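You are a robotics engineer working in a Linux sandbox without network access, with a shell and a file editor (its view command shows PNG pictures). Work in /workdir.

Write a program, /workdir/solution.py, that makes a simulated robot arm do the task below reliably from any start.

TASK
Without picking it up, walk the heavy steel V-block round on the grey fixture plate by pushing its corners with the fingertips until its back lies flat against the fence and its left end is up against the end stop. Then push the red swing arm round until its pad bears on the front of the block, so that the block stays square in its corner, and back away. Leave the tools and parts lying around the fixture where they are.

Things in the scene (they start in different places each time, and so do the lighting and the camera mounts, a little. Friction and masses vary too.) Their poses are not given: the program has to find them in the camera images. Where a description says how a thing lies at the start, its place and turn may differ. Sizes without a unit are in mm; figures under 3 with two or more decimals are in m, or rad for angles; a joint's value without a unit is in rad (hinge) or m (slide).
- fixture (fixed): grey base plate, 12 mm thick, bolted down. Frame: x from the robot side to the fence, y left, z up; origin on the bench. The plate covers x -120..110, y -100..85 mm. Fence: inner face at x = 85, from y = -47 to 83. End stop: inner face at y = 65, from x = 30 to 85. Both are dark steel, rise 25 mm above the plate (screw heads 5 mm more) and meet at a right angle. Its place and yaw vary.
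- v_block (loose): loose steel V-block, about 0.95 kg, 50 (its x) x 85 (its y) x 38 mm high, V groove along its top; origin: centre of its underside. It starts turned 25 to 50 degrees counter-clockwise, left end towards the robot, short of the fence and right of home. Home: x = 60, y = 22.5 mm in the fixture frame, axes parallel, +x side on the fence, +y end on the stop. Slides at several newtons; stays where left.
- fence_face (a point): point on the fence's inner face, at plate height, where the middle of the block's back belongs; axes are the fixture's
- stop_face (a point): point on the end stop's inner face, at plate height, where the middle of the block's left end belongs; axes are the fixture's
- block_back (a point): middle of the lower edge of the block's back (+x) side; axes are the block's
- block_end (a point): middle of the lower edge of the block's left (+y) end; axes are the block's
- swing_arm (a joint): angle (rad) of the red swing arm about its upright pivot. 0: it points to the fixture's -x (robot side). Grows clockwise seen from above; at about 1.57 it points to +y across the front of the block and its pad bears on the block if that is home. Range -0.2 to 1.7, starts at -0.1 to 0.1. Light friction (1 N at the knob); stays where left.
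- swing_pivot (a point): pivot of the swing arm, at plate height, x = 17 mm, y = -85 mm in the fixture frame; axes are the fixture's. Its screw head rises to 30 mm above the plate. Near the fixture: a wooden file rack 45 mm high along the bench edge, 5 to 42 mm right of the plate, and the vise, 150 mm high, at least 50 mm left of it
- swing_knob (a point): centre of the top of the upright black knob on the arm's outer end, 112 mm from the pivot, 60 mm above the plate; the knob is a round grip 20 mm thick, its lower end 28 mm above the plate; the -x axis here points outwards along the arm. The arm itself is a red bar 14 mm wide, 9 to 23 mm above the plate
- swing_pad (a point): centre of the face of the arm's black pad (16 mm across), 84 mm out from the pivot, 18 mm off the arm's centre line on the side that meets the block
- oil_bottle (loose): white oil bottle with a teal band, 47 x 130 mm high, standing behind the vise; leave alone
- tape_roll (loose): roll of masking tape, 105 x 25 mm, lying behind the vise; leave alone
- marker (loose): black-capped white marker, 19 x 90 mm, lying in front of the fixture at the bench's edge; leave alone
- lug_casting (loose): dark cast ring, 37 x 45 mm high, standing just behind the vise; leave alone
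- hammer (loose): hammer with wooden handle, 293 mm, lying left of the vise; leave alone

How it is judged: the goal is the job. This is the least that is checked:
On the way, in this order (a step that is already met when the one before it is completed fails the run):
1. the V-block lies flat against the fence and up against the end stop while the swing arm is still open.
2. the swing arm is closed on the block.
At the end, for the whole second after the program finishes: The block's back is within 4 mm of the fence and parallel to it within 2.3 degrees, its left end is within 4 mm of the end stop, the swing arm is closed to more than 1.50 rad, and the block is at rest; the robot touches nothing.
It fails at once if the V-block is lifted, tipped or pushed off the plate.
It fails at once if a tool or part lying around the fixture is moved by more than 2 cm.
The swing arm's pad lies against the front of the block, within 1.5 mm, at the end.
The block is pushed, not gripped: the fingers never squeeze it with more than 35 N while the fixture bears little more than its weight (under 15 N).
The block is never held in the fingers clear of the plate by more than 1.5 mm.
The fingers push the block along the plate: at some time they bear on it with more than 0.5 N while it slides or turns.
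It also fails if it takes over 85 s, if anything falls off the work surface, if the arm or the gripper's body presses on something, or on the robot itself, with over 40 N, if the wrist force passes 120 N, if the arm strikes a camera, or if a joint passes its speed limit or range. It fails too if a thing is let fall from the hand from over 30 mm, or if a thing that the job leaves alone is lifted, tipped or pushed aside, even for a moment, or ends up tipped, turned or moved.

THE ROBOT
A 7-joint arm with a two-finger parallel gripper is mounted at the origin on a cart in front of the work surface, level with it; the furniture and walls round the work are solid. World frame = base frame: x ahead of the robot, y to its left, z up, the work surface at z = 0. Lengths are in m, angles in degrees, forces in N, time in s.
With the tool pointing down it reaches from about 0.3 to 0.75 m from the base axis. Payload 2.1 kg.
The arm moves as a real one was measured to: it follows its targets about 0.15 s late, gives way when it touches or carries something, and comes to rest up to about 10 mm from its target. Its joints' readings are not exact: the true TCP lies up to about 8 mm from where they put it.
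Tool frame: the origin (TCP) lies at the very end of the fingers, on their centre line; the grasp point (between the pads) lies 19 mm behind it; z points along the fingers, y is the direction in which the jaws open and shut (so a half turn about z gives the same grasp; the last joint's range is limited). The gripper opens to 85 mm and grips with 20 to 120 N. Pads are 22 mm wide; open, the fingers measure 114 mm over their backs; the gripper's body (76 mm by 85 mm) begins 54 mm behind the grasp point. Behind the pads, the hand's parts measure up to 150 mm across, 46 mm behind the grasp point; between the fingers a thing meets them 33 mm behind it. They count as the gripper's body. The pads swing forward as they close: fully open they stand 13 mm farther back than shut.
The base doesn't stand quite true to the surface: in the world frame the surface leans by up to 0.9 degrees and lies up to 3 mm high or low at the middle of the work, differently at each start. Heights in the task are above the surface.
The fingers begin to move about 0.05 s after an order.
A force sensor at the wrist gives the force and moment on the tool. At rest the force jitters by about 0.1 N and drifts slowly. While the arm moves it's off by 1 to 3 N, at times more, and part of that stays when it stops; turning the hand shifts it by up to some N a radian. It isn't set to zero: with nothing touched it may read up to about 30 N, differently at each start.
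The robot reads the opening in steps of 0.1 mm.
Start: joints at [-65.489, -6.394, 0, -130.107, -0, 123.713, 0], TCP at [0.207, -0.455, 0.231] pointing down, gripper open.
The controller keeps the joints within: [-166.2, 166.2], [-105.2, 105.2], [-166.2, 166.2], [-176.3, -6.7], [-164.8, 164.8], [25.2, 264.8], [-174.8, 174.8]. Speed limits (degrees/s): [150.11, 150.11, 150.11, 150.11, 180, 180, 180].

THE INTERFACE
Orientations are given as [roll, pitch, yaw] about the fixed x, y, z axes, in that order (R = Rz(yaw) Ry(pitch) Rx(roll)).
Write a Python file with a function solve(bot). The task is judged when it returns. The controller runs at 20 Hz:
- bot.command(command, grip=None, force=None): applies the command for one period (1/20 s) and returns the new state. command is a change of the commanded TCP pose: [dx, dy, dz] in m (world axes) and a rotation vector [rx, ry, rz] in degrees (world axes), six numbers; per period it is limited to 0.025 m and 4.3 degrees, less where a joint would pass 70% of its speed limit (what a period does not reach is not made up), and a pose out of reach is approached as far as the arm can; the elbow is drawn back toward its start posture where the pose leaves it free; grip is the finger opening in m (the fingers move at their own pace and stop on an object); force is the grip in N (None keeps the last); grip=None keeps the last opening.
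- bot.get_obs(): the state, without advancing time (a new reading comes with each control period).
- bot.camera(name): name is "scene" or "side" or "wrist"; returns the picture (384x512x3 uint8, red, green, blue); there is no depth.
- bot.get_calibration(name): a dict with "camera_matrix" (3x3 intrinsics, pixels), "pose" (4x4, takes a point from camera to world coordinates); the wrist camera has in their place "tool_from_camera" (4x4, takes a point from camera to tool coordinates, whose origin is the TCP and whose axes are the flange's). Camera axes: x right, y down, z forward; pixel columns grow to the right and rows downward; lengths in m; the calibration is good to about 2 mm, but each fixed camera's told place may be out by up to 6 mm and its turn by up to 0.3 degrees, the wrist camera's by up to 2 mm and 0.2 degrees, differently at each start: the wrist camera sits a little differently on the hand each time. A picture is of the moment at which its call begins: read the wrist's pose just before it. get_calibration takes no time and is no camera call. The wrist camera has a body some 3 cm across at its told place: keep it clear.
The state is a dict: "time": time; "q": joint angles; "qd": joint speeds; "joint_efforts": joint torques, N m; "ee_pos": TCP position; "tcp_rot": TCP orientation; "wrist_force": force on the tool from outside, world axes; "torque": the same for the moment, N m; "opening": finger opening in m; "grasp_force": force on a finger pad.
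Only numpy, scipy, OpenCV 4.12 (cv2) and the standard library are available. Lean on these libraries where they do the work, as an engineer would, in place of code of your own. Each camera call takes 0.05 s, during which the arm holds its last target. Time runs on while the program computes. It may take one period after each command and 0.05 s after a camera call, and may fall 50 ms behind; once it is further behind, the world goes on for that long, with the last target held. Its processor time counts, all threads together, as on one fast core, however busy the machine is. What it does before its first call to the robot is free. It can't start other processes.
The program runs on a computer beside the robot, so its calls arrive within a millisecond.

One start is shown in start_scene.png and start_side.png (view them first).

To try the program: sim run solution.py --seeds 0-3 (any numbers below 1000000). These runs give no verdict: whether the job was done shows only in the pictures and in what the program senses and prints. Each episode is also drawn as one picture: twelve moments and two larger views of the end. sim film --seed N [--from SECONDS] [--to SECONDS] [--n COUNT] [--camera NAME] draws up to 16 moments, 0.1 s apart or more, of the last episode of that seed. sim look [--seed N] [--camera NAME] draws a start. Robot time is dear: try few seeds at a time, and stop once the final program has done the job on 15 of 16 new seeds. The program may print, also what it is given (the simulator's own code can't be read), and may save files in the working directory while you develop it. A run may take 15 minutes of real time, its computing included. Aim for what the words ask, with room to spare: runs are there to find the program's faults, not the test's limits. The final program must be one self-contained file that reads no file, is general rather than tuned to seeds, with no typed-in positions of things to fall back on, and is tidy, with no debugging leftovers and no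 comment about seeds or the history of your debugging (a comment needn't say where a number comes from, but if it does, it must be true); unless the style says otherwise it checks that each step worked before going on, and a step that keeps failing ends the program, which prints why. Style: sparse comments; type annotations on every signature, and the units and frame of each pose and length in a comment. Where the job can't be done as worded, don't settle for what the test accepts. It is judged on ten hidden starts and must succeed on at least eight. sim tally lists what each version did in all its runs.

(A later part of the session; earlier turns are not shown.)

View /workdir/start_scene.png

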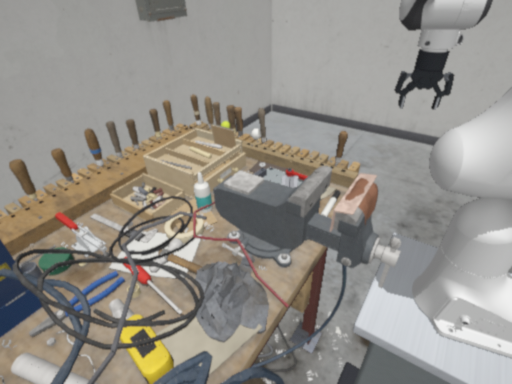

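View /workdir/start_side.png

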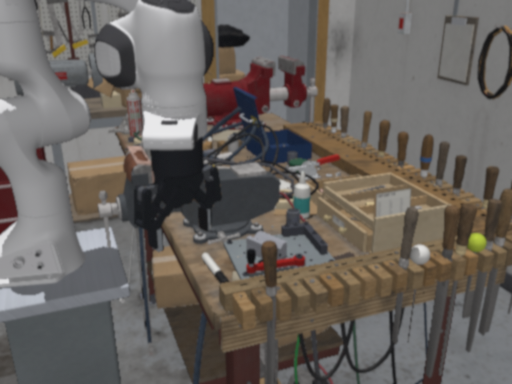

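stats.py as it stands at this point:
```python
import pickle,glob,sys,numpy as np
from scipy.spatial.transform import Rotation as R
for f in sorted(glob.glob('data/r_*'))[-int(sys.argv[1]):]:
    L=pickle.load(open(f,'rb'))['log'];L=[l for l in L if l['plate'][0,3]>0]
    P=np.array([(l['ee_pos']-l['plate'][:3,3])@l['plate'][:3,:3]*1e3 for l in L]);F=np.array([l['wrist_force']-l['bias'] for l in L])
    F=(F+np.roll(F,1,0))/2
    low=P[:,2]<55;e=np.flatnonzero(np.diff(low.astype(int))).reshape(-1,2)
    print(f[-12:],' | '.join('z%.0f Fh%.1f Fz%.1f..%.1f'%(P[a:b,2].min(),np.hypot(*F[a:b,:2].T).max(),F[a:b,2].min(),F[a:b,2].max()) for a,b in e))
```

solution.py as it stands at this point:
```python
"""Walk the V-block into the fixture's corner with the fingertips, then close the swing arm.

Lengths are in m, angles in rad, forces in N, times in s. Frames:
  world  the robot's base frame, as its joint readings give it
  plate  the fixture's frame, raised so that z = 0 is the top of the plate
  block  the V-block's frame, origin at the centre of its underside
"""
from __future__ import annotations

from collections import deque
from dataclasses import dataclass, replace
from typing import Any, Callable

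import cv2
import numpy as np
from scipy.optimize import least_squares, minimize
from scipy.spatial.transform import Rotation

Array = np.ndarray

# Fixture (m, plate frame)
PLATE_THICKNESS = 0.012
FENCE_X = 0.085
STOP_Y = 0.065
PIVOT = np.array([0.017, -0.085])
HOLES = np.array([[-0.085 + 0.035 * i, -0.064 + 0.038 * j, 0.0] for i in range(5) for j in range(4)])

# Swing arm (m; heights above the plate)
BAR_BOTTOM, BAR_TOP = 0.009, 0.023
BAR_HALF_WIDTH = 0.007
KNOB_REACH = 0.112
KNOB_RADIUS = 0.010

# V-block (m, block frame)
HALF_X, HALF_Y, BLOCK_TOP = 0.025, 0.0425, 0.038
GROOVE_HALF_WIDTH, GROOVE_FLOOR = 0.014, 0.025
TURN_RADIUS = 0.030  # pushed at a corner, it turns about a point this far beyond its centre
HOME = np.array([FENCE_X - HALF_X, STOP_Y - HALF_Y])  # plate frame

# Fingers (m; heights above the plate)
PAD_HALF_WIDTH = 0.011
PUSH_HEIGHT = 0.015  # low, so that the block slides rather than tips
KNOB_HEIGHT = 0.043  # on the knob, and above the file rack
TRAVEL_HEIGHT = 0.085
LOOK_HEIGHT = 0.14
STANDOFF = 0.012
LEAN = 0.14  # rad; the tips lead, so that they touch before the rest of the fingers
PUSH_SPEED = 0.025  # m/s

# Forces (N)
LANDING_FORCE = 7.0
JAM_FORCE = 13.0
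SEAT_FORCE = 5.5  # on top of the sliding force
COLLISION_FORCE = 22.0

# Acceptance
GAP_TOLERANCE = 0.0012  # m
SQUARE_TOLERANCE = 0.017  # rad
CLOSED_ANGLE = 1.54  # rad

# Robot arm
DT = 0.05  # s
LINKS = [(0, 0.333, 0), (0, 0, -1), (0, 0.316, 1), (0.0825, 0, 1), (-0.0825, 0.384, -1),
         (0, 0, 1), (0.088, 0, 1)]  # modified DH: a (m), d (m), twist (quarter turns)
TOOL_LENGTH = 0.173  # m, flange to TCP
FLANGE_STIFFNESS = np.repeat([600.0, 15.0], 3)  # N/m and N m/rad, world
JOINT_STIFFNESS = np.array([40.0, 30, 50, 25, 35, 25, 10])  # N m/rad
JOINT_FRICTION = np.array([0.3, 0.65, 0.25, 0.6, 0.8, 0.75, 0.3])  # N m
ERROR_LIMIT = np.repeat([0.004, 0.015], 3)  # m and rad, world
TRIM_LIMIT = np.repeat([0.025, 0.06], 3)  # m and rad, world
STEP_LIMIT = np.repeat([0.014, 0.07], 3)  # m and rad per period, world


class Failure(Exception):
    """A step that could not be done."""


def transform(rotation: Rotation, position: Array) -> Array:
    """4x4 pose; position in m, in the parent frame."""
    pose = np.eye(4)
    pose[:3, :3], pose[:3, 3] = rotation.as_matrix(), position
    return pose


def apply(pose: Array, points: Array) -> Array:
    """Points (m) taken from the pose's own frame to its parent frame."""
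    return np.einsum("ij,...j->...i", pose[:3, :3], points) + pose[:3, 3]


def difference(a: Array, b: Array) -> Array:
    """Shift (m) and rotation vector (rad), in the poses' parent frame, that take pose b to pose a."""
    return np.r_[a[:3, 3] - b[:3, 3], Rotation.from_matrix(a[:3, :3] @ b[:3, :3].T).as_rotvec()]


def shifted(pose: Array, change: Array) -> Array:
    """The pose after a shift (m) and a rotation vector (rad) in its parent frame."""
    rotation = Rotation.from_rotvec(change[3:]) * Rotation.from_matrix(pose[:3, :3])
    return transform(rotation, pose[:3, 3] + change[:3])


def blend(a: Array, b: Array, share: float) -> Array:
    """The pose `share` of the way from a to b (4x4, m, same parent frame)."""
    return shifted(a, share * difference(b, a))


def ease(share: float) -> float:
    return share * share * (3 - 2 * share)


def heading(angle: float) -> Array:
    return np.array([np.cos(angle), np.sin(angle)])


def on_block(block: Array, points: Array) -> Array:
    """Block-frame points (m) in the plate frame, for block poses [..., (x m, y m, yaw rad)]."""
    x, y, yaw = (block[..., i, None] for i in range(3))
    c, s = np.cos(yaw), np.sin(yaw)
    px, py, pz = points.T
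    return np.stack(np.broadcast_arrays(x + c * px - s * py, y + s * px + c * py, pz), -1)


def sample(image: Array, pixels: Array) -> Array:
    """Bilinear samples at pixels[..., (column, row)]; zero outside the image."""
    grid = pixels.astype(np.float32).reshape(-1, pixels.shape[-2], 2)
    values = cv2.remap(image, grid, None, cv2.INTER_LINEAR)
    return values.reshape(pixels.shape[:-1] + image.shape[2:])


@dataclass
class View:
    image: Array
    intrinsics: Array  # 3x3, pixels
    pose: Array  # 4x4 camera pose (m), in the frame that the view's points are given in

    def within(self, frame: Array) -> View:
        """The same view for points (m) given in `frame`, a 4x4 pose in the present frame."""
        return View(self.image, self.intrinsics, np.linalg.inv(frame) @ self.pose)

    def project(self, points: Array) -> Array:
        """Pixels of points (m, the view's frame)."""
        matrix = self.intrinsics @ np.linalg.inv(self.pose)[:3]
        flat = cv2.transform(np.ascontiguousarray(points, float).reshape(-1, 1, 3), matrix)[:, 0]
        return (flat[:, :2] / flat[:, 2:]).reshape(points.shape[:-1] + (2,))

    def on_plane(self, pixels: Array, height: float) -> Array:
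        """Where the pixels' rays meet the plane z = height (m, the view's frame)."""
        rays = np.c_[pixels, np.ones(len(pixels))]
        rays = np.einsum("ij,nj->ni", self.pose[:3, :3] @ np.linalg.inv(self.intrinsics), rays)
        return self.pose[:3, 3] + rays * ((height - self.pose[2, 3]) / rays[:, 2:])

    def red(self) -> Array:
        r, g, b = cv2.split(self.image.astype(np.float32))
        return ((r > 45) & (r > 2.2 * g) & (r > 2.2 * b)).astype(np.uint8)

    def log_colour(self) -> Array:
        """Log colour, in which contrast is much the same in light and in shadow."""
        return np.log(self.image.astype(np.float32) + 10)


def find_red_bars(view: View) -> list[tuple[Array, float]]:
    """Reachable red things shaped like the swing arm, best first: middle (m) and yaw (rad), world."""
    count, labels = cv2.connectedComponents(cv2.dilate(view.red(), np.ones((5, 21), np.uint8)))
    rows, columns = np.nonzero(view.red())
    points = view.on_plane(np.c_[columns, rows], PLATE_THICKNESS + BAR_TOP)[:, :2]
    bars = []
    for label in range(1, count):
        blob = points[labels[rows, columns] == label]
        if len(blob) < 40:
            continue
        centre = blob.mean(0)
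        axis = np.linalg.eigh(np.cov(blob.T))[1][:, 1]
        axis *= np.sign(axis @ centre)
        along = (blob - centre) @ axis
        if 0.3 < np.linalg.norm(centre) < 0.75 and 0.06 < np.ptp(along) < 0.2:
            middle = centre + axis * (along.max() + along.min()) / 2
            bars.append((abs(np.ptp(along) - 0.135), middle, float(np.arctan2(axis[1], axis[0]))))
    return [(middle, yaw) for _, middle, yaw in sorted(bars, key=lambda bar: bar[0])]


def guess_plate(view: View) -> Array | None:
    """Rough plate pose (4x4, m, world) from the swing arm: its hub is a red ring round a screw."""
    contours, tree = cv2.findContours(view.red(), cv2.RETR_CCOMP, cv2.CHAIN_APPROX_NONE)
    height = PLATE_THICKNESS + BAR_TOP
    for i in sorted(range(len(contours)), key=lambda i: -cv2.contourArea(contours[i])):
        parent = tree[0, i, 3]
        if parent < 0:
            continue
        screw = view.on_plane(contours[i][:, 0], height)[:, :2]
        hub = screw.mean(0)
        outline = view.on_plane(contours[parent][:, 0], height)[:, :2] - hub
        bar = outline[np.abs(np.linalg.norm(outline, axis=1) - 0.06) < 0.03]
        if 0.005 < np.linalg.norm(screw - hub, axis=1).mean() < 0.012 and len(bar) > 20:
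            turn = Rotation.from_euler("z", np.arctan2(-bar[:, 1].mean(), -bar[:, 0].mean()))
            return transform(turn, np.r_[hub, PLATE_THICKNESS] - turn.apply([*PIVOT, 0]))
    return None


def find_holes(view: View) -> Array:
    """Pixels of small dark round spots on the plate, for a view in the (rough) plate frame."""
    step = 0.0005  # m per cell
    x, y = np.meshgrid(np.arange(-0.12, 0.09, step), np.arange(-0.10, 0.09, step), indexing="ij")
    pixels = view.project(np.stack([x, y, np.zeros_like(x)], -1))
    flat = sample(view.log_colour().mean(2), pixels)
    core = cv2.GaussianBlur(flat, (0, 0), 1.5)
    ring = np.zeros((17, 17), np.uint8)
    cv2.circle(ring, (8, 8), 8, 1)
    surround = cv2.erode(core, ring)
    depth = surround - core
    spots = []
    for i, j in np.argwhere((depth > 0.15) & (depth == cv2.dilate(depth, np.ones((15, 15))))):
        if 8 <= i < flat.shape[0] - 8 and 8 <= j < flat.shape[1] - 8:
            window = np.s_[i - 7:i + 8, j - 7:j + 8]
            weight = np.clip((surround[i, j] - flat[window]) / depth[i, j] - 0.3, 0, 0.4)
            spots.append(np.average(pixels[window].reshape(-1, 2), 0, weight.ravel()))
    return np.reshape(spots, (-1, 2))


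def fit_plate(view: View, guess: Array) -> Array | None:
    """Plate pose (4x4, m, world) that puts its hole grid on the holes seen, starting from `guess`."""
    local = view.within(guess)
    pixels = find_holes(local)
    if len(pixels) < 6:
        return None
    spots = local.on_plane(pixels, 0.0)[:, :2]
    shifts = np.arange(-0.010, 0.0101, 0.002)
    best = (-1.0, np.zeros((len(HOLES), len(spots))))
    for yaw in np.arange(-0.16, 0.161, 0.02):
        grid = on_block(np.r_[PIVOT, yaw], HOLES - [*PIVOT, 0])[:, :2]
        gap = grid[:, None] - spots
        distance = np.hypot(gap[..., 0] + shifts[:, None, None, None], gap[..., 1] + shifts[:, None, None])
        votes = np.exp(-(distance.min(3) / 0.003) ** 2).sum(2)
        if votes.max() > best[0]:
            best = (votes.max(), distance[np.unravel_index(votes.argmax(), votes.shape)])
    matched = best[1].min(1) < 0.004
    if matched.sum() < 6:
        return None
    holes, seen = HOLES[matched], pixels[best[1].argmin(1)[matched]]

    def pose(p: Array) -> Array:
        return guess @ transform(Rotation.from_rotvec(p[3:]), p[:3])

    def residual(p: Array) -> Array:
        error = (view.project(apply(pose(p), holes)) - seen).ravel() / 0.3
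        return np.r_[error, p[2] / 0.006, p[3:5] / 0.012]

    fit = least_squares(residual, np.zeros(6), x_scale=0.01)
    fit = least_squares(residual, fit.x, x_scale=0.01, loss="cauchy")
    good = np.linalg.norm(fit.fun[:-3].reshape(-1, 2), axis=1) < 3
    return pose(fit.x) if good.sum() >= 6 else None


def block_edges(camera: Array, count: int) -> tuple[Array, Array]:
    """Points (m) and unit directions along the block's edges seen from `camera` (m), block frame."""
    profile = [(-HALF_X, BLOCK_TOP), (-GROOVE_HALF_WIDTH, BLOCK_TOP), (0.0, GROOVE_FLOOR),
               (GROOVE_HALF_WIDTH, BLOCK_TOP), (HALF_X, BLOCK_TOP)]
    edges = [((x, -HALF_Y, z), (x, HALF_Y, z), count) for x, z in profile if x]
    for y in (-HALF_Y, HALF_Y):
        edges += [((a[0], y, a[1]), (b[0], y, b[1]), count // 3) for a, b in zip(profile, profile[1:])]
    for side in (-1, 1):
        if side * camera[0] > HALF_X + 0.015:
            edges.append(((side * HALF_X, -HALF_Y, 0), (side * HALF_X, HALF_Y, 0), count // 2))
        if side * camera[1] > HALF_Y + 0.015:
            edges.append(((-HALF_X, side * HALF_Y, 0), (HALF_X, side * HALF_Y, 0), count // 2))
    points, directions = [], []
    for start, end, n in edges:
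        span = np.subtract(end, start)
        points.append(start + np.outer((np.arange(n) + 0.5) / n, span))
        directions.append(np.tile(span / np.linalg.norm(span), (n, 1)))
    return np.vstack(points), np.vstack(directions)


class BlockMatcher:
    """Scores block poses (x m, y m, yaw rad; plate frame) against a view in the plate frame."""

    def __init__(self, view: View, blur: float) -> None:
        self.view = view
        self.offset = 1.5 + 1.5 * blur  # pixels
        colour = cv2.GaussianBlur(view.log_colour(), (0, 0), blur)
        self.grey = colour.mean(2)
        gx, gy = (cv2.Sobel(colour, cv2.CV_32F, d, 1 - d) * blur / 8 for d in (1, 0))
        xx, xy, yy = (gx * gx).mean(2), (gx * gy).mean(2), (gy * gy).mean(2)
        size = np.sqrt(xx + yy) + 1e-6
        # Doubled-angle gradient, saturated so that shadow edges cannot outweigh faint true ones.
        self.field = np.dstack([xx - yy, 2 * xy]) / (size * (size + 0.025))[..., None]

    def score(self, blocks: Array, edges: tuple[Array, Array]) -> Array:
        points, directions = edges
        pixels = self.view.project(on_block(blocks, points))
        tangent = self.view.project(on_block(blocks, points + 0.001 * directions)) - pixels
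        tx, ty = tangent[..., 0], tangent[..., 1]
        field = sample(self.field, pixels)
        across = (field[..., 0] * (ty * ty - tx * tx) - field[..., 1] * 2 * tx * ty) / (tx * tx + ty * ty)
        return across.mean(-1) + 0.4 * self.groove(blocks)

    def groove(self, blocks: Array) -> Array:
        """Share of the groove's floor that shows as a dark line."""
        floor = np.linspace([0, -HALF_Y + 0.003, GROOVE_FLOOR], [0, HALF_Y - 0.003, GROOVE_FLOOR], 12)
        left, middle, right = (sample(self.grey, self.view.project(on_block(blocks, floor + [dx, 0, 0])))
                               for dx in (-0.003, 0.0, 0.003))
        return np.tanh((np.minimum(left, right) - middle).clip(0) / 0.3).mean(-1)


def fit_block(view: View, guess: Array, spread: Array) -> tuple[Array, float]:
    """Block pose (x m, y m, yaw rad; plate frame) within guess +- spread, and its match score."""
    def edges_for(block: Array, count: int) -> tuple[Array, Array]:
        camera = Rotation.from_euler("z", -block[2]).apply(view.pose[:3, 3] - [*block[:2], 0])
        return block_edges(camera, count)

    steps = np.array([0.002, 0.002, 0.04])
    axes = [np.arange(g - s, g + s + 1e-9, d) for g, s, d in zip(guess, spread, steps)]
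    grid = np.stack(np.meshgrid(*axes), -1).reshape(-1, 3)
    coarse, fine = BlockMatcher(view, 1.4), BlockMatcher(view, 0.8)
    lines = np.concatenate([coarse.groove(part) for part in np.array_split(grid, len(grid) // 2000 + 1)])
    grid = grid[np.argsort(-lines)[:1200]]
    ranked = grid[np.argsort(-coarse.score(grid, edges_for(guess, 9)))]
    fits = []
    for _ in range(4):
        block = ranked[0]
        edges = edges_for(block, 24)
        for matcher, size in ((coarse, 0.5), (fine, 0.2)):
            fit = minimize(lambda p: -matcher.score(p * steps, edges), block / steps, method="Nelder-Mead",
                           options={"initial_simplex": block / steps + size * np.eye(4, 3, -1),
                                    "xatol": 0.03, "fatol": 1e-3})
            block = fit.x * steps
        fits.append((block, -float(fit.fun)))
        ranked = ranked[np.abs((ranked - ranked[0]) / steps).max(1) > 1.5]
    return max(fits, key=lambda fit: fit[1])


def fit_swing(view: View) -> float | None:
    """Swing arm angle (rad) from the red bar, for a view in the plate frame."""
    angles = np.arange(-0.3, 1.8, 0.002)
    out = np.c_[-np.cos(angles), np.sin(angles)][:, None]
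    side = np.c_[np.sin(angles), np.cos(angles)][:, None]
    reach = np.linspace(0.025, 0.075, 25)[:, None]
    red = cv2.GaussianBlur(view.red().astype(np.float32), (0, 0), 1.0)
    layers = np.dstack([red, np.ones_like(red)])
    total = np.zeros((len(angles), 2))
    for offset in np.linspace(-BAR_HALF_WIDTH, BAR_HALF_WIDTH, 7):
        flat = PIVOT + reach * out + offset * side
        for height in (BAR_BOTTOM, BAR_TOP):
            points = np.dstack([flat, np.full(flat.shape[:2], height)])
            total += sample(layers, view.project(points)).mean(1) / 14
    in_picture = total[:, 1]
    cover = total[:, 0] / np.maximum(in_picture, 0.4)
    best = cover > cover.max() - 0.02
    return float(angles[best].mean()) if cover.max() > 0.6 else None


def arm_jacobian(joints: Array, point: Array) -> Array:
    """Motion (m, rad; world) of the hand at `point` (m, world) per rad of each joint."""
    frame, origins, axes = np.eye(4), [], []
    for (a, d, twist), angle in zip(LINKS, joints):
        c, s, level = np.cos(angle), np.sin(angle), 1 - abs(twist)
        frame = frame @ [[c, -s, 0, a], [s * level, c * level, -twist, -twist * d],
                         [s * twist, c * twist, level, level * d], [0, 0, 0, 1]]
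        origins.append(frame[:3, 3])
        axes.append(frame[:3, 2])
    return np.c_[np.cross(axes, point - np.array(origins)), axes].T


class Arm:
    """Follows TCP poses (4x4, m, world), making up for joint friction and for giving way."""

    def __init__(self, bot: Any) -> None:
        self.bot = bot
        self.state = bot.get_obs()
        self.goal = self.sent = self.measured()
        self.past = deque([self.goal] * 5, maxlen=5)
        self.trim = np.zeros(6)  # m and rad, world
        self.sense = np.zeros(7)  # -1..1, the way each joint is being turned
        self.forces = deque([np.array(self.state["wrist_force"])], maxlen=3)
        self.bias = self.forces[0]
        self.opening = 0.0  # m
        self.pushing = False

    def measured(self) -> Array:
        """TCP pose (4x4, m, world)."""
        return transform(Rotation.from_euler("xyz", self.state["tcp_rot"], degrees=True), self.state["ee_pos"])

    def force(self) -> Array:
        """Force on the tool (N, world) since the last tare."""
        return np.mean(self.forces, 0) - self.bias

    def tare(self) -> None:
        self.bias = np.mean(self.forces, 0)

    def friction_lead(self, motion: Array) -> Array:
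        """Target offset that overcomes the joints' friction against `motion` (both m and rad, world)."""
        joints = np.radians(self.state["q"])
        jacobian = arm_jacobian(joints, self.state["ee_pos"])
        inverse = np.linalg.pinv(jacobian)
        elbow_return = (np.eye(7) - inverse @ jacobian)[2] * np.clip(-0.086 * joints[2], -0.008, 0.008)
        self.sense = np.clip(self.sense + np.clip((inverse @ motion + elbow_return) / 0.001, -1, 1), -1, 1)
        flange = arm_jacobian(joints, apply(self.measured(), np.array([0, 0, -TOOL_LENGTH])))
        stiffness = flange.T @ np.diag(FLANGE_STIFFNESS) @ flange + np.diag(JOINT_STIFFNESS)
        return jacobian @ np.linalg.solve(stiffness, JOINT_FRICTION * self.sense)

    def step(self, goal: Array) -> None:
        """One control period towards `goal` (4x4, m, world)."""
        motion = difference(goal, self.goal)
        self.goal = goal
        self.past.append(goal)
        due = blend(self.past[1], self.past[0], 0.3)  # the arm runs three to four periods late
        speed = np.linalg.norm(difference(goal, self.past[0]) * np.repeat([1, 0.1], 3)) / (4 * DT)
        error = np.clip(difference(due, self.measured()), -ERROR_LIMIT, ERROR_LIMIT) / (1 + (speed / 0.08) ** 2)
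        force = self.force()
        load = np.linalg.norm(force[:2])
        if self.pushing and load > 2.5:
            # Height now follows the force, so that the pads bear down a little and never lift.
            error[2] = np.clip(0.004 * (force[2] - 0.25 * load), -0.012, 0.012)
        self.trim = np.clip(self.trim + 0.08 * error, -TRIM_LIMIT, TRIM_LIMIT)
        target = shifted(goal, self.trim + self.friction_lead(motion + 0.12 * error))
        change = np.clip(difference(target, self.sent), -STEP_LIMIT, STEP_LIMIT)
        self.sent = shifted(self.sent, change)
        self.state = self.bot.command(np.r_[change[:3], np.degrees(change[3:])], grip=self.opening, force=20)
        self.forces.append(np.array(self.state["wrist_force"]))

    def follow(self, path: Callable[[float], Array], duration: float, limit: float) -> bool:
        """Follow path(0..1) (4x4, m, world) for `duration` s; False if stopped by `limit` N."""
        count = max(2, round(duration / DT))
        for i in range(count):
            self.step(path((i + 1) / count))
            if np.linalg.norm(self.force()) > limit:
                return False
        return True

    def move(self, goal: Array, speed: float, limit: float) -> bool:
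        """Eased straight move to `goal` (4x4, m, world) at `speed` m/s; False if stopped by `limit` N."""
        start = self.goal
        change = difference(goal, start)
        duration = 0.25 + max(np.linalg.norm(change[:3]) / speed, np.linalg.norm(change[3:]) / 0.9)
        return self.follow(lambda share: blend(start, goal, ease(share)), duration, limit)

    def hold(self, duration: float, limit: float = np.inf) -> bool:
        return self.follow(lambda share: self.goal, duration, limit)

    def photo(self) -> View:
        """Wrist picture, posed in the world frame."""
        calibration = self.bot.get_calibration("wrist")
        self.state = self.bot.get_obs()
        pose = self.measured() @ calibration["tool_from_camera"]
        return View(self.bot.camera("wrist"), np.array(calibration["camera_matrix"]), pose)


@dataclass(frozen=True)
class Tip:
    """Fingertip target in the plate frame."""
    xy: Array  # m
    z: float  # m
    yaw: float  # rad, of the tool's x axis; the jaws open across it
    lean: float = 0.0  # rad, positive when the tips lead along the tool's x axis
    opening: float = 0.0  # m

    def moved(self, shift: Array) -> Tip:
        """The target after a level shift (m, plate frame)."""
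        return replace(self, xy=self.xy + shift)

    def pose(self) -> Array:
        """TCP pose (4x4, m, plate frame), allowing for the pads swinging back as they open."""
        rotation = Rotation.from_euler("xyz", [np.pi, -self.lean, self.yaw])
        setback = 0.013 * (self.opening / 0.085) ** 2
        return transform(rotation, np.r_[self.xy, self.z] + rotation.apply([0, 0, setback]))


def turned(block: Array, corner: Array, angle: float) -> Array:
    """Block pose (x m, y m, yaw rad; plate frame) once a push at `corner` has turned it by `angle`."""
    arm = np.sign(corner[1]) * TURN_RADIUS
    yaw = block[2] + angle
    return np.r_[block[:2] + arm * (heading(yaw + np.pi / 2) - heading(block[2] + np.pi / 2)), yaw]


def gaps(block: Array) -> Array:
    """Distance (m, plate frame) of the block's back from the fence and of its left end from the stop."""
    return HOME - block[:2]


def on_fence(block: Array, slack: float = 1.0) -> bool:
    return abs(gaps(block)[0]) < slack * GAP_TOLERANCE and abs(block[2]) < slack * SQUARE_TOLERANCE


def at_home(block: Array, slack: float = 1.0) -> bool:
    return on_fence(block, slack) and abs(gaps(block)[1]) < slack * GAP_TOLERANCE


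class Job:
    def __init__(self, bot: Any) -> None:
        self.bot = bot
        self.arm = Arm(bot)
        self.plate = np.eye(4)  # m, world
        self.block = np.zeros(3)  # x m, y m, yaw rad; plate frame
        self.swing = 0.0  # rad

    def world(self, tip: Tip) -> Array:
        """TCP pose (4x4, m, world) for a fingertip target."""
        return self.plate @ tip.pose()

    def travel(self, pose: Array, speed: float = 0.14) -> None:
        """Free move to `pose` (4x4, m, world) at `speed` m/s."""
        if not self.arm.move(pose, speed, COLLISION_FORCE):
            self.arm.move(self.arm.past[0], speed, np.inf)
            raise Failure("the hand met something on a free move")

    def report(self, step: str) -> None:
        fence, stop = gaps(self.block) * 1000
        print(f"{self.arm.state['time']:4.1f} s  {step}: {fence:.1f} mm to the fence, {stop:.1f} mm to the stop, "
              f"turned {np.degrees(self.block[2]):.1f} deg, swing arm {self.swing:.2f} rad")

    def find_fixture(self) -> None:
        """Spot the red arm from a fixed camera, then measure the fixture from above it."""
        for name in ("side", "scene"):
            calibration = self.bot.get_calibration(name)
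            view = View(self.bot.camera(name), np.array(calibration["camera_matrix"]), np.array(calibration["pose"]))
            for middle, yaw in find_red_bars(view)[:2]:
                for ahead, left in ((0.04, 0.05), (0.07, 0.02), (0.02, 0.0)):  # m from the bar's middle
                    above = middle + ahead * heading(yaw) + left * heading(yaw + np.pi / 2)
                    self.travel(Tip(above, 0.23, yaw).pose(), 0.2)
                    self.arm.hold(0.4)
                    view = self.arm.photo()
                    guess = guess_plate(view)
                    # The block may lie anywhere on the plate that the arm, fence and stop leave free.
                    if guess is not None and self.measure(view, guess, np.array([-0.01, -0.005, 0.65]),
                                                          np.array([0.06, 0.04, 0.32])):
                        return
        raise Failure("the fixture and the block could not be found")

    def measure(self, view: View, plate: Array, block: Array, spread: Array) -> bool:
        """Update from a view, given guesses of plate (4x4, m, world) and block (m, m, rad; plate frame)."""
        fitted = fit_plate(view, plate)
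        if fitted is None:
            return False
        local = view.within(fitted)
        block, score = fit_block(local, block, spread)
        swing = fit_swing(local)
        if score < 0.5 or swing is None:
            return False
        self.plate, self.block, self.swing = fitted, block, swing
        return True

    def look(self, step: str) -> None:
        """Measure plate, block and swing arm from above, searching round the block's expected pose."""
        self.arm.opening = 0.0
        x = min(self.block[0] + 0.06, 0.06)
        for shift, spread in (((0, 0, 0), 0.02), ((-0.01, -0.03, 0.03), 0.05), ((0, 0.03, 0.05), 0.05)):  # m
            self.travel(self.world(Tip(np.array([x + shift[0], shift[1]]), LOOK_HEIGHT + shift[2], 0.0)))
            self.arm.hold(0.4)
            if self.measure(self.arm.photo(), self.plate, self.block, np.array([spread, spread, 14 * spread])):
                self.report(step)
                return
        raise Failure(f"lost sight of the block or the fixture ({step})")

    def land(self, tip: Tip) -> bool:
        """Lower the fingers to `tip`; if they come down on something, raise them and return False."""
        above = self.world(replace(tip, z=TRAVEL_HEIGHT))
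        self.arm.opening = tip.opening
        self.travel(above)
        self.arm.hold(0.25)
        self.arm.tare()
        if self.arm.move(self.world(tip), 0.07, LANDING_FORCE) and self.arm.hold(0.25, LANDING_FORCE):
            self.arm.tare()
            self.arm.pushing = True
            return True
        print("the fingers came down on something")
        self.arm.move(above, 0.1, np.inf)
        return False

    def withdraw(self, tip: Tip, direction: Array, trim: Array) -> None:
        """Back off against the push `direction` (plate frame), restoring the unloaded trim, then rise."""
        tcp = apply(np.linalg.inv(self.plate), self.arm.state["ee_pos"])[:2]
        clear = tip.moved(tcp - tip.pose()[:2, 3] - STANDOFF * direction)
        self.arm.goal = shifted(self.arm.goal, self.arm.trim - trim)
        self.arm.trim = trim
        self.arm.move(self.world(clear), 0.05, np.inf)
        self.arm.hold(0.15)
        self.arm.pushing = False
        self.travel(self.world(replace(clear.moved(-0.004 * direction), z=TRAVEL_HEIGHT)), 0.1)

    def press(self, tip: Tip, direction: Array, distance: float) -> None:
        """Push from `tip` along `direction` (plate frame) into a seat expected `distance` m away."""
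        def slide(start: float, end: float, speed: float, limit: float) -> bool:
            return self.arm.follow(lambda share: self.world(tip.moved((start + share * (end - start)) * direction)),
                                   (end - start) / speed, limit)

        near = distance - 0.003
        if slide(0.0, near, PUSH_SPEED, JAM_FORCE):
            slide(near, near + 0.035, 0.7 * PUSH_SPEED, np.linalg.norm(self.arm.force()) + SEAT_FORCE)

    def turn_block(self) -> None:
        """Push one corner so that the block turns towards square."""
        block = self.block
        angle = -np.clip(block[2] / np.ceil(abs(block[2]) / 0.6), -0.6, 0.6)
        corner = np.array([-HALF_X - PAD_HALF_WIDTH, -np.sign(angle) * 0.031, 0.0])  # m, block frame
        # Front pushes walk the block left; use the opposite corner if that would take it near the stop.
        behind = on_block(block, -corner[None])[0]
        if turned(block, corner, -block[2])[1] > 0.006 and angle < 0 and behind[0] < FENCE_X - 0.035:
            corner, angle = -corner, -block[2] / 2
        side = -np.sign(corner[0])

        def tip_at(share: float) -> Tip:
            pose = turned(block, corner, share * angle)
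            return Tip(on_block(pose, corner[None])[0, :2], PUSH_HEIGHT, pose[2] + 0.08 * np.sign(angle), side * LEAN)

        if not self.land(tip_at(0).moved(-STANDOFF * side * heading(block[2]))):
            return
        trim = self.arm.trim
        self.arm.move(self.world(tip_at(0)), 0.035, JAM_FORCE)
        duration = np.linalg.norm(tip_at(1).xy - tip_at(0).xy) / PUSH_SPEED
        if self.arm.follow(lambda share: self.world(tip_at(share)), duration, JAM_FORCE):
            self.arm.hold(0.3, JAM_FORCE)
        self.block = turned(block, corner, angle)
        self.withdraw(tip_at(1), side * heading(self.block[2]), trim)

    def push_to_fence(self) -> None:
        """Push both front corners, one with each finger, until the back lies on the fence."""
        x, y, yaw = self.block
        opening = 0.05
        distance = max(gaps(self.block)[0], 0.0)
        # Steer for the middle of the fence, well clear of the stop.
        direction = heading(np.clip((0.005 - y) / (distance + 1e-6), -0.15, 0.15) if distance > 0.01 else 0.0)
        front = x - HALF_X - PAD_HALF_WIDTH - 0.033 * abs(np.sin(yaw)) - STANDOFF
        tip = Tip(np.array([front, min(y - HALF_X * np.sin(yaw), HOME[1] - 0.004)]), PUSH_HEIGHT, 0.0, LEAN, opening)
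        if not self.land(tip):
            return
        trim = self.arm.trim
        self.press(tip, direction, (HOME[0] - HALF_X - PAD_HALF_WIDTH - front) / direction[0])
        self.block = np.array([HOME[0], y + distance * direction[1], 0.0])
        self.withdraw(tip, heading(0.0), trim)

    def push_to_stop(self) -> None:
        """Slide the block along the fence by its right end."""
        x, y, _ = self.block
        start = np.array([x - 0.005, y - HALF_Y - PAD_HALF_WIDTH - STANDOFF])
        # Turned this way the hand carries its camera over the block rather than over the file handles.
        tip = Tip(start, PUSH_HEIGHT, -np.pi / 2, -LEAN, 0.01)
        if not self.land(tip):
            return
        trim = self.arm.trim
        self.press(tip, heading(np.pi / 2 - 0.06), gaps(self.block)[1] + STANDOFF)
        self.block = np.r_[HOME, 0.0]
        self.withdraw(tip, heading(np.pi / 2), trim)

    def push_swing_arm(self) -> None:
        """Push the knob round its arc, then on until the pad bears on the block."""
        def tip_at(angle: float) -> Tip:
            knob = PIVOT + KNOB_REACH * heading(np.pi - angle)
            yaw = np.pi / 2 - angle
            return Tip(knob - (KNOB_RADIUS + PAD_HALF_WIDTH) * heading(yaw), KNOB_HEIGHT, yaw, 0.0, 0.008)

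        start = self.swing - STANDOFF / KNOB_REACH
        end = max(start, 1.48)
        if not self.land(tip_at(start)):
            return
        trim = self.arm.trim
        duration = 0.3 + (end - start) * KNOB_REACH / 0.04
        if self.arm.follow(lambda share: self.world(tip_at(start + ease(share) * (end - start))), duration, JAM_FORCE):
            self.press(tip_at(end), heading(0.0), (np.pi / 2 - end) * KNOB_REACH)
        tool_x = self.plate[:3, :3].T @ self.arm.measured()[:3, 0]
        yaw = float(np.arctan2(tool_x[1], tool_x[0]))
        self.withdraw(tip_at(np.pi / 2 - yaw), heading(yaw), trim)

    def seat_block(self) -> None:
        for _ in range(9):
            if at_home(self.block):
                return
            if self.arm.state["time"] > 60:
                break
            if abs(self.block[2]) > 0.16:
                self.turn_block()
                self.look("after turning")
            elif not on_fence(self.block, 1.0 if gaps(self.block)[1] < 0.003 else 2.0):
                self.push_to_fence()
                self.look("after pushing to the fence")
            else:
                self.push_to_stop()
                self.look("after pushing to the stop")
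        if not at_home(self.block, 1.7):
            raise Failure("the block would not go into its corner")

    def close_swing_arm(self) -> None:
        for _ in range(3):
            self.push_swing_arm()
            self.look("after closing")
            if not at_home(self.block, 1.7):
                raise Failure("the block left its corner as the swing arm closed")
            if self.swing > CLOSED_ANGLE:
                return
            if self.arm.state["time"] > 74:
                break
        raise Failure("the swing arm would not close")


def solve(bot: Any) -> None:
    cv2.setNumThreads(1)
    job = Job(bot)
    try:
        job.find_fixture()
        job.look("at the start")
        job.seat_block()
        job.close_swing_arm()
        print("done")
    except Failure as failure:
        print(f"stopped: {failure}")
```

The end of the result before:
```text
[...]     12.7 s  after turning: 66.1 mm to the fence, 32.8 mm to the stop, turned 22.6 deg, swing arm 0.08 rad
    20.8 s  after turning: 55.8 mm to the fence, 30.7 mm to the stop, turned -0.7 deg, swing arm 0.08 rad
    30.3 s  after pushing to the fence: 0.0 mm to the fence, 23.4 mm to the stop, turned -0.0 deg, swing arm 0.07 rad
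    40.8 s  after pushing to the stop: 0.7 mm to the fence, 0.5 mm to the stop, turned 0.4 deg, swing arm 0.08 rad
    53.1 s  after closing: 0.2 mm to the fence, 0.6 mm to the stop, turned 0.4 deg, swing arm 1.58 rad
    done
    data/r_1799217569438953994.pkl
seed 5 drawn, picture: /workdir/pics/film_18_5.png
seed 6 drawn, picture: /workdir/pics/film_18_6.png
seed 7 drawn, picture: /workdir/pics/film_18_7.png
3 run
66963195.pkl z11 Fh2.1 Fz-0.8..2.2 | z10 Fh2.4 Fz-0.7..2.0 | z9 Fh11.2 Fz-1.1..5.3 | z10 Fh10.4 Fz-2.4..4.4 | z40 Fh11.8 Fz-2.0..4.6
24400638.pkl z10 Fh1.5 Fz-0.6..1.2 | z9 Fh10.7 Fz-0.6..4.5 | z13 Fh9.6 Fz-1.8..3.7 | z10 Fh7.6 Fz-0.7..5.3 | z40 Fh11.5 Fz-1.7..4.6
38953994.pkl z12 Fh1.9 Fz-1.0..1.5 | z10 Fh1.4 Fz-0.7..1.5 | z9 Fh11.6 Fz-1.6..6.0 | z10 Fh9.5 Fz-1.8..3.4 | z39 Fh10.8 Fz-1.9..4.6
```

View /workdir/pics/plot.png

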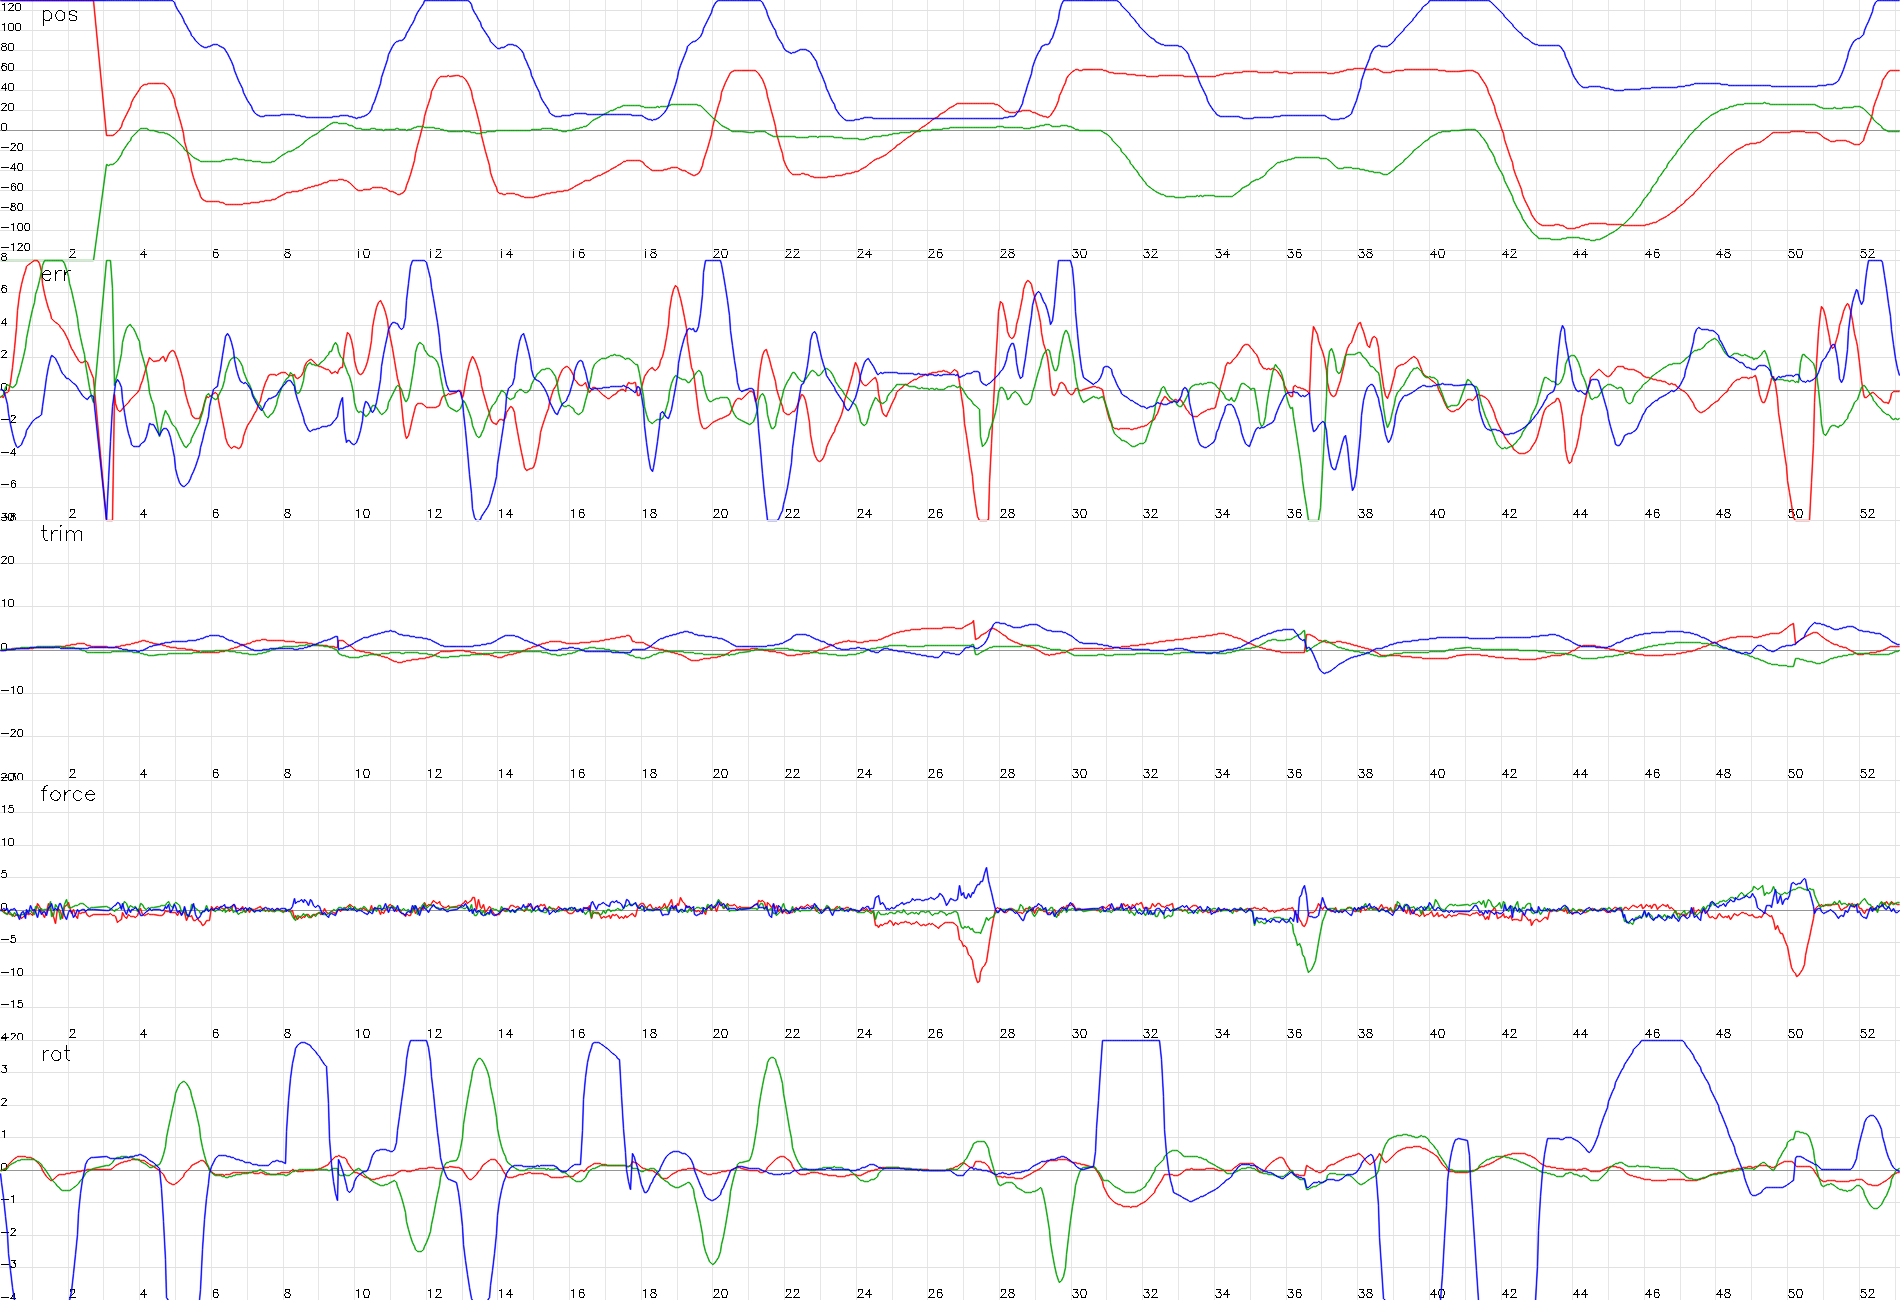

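```bash
cd /workdir; python3 - <<'E'
v=open('solution.py').read()
def rep(a,b):
    global v
    assert v.count(a)==1,a
    v=v.replace(a,b)
rep('''        error = np.clip(difference(due, self.measured()), -ERROR_LIMIT, ERROR_LIMIT) / (1 + (speed / 0.08) ** 2)
''','''        miss = difference(due, self.measured())
        error = np.clip(miss, -ERROR_LIMIT, ERROR_LIMIT) / (1 + (speed / 0.08) ** 2)
''')
rep('''        if self.pushing and load > 2.5:
            # Height now follows the force, so that the pads bear down a little and never lift.
''','''        if self.pushing and load > 2.5 and abs(miss[2]) < ERROR_LIMIT[2]:
            # Under load the height follows the force, so that the pads bear down rather than lift.
''')
rep("KNOB_HEIGHT = 0.043","KNOB_HEIGHT = 0.044")
rep("if 0.3 < np.linalg.norm(centre) < 0.75 and 0.06","if centre[0] > 0.2 and 0.3 < np.linalg.norm(centre) < 0.75 and 0.06")
rep('"""Reachable red things shaped like the swing arm, best first: middle (m) and yaw (rad), world."""','"""Red bars in reach ahead of the robot, likeliest first: middle (m) and yaw (rad), world."""')
a=v.index("    def find_fixture");b=v.index("    def measure(")
v=v[:a]+'''    def find_fixture(self) -> None:
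        """Spot the red arm from the side camera, then measure the fixture from above it."""
        calibration = self.bot.get_calibration("side")
        side = View(self.bot.camera("side"), np.array(calibration["camera_matrix"]), np.array(calibration["pose"]))
        # The block is sought all over the open part of the plate (m, m, rad; plate frame).
        centre, spread = np.array([-0.01, -0.005, 0.65]), np.array([0.06, 0.04, 0.32])
        for middle, yaw in find_red_bars(side)[:2]:
            for ahead, left in ((0.04, 0.05), (0.07, 0.02), (0.02, 0.0)):  # m, along and across the bar
                above = middle + ahead * heading(yaw) + left * heading(yaw + np.pi / 2)
                self.travel(transform(Rotation.from_euler("xyz", [np.pi, 0, yaw]), np.r_[above, SURVEY_HEIGHT]), 0.2)
                self.arm.hold(0.4)
                view = self.arm.photo()
                guess = guess_plate(view)
                if guess is not None and self.measure(view, guess, centre, spread):
                    return
        raise Failure("the fixture and the block could not be found")

'''+v[b:]
rep("LOOK_HEIGHT = 0.14\n","LOOK_HEIGHT = 0.14\nSURVEY_HEIGHT = 0.23  # world; above the vise and the file handles\n")
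rep('''CLOSED_ANGLE = 1.54  # rad
''','''CLOSED_ANGLE = 1.54  # rad
LAST_BLOCK_PUSH, LAST_KNOB_PUSH = 58.0, 70.0  # s; a push begun later would not end in time
''')
rep('["time"] > 60','["time"] > LAST_BLOCK_PUSH');rep('["time"] > 74','["time"] > LAST_KNOB_PUSH')
rep('''def heading(angle: float) -> Array:
''','''def heading(angle: float) -> Array:
    """Level unit vector at `angle` rad from the x axis."""
''')
rep('''class Job:
''','''class Job:
    """Looks, pushes and looks again until the block is seated and the swing arm closed."""

''')
rep('''        x = min(self.block[0] + 0.06, 0.06)
        for shift, spread in (((0, 0, 0), 0.02), ((-0.01, -0.03, 0.03), 0.05), ((0, 0.03, 0.05), 0.05)):  # m
''','''        x = min(self.block[0] + 0.06, 0.06)  # m, plate frame; the camera trails the fingertips
        # Viewpoint shift and search half-width (m, plate frame) for each try.
        for shift, spread in (((0, 0, 0), 0.02), ((-0.01, -0.03, 0.03), 0.05), ((0, 0.03, 0.05), 0.05)):
''')
rep('''def on_fence(block: Array, slack: float = 1.0) -> bool:
''','''def on_fence(block: Array, slack: float = 1.0) -> bool:
    """Whether the block (m, m, rad; plate frame) lies on the fence, within `slack` tolerances."""
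''')
rep('''def at_home(block: Array, slack: float = 1.0) -> bool:
''','''def at_home(block: Array, slack: float = 1.0) -> bool:
    """Whether the block (m, m, rad; plate frame) lies on fence and stop, within `slack` tolerances."""
''')
rep('''"""Block pose (x m, y m, yaw rad; plate frame) once a push at `corner` has turned it by `angle`."""''','''"""Block pose (m, m, rad; plate frame) once turned `angle` rad by a push at `corner` (m, block frame)."""''')
rep("        angle = -np.clip(block[2] / np.ceil(abs(block[2]) / 0.6), -0.6, 0.6)\n","        angle = -block[2] / np.ceil(abs(block[2]) / 0.6)  # rad, in equal steps\n")
rep("        x, y, yaw = self.block\n        opening = 0.05\n        distance = max(gaps(self.block)[0], 0.0)\n","        x, y, yaw = self.block  # m, m, rad; plate frame\n        opening = 0.05  # m\n        distance = max(gaps(self.block)[0], 0.0)  # m\n")
rep("        x, y, _ = self.block\n","        x, y, _ = self.block  # m, plate frame\n")
rep("        near = distance - 0.003\n","        near = distance - 0.003  # m\n")
rep("            knob = PIVOT + KNOB_REACH * heading(np.pi - angle)\n","            knob = PIVOT + KNOB_REACH * heading(np.pi - angle)  # m, plate frame\n")
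rep("        end = max(start, 1.48)\n","        end = max(start, 1.48)  # rad; from here the push runs straight at the fence\n")
rep("    shifts = np.arange(-0.010, 0.0101, 0.002)\n","    shifts = np.arange(-0.010, 0.0101, 0.002)  # m, plate frame\n")
rep("    steps = np.array([0.002, 0.002, 0.04])\n","    steps = np.array([0.002, 0.002, 0.04])  # m, m, rad\n")
rep("    reach = np.linspace(0.025, 0.075, 25)[:, None]\n","    reach = np.linspace(0.025, 0.075, 25)[:, None]  # m from the pivot\n")
rep("    height = PLATE_THICKNESS + BAR_TOP\n","    height = PLATE_THICKNESS + BAR_TOP  # m, world\n")
rep("    step = 0.0005  # m per cell\n","    step = 0.0005  # m per cell, plate frame\n")
rep("        self.goal = self.sent = self.measured()\n","        self.goal = self.sent = self.measured()  # m, world\n")
rep('restoring the unloaded trim, then rise."""','restoring `trim` (m, rad; world), then rise."""')
rep("self.arm.state[\"ee_pos\"])[:2]\n","self.arm.state[\"ee_pos\"])[:2]  # m, plate frame\n")
open('solution.py','w').write(v)
E
awk 'length>120' solution.py; cat solution.py rec.py > dev.py; sim run dev.py --seeds 8;sim run dev.py --seeds 1; python3 stats.py 2; sim film --seed 8 --from 24 --to 46 --n 16 --camera side
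```

```text
seed 8: ran (54.48 s, 1.12 s of it while the program computed)
  peaks (forces smoothed over 0.04 s; joint_speed as a share of its limit): {'wrist_N': 11.55, 'joint_speed': 0.45}
  printed:
     4.6 s  at the start: 69.2 mm to the fence, 32.8 mm to the stop, turned 34.4 deg, swing arm -0.08 rad
    12.7 s  after turning: 62.4 mm to the fence, 29.4 mm to the stop, turned 17.6 deg, swing arm -0.08 rad
    20.6 s  after turning: 54.8 mm to the fence, 27.3 mm to the stop, turned -1.3 deg, swing arm -0.08 rad
    30.1 s  after pushing to the fence: 0.4 mm to the fence, 19.3 mm to the stop, turned 0.1 deg, swing arm -0.08 rad
    40.3 s  after pushing to the stop: 0.9 mm to the fence, -0.1 mm to the stop, turned 0.3 deg, swing arm -0.08 rad
    53.0 s  after closing: 0.3 mm to the fence, 0.1 mm to the stop, turned 0.1 deg, swing arm 1.58 rad
    done
    data/r_1799217750642590175.pkl
seed 8 drawn, picture: /workdir/pics/film_19_8.png
1 run
seed 1: ran (47.46 s, 1.11 s of it while the program computed)
  peaks (forces smoothed over 0.04 s; joint_speed as a share of its limit): {'wrist_N': 11.95, 'joint_speed': 0.45}
  printed:
     4.7 s  at the start: 86.5 mm to the fence, 32.4 mm to the stop, turned 30.5 deg, swing arm 0.10 rad
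    13.3 s  after turning: 71.6 mm to the fence, 30.0 mm to the stop, turned -0.9 deg, swing arm 0.10 rad
    23.6 s  after pushing to the fence: 0.2 mm to the fence, 19.4 mm to the stop, turned -0.3 deg, swing arm 0.09 rad
    33.9 s  after pushing to the stop: 1.1 mm to the fence, -0.0 mm to the stop, turned -0.0 deg, swing arm 0.09 rad
    46.0 s  after closing: 0.1 mm to the fence, 0.1 mm to the stop, turned -0.3 deg, swing arm 1.58 rad
    done
    data/r_1799217839929147093.pkl
seed 1 drawn, picture: /workdir/pics/film_20_1.png
1 run
42590175.pkl z10 Fh2.0 Fz-0.9..1.4 | z10 Fh1.8 Fz-0.6..1.4 | z9 Fh10.6 Fz-1.2..4.9 | z12 Fh9.1 Fz-1.8..3.5 | z40 Fh10.3 Fz-1.8..4.5
29147093.pkl z10 Fh1.9 Fz-0.9..1.8 | z9 Fh11.5 Fz-0.6..5.3 | z11 Fh9.6 Fz-2.1..3.6 | z41 Fh9.3 Fz-2.2..4.1
picture: /workdir/pics/part_1_8.png
```

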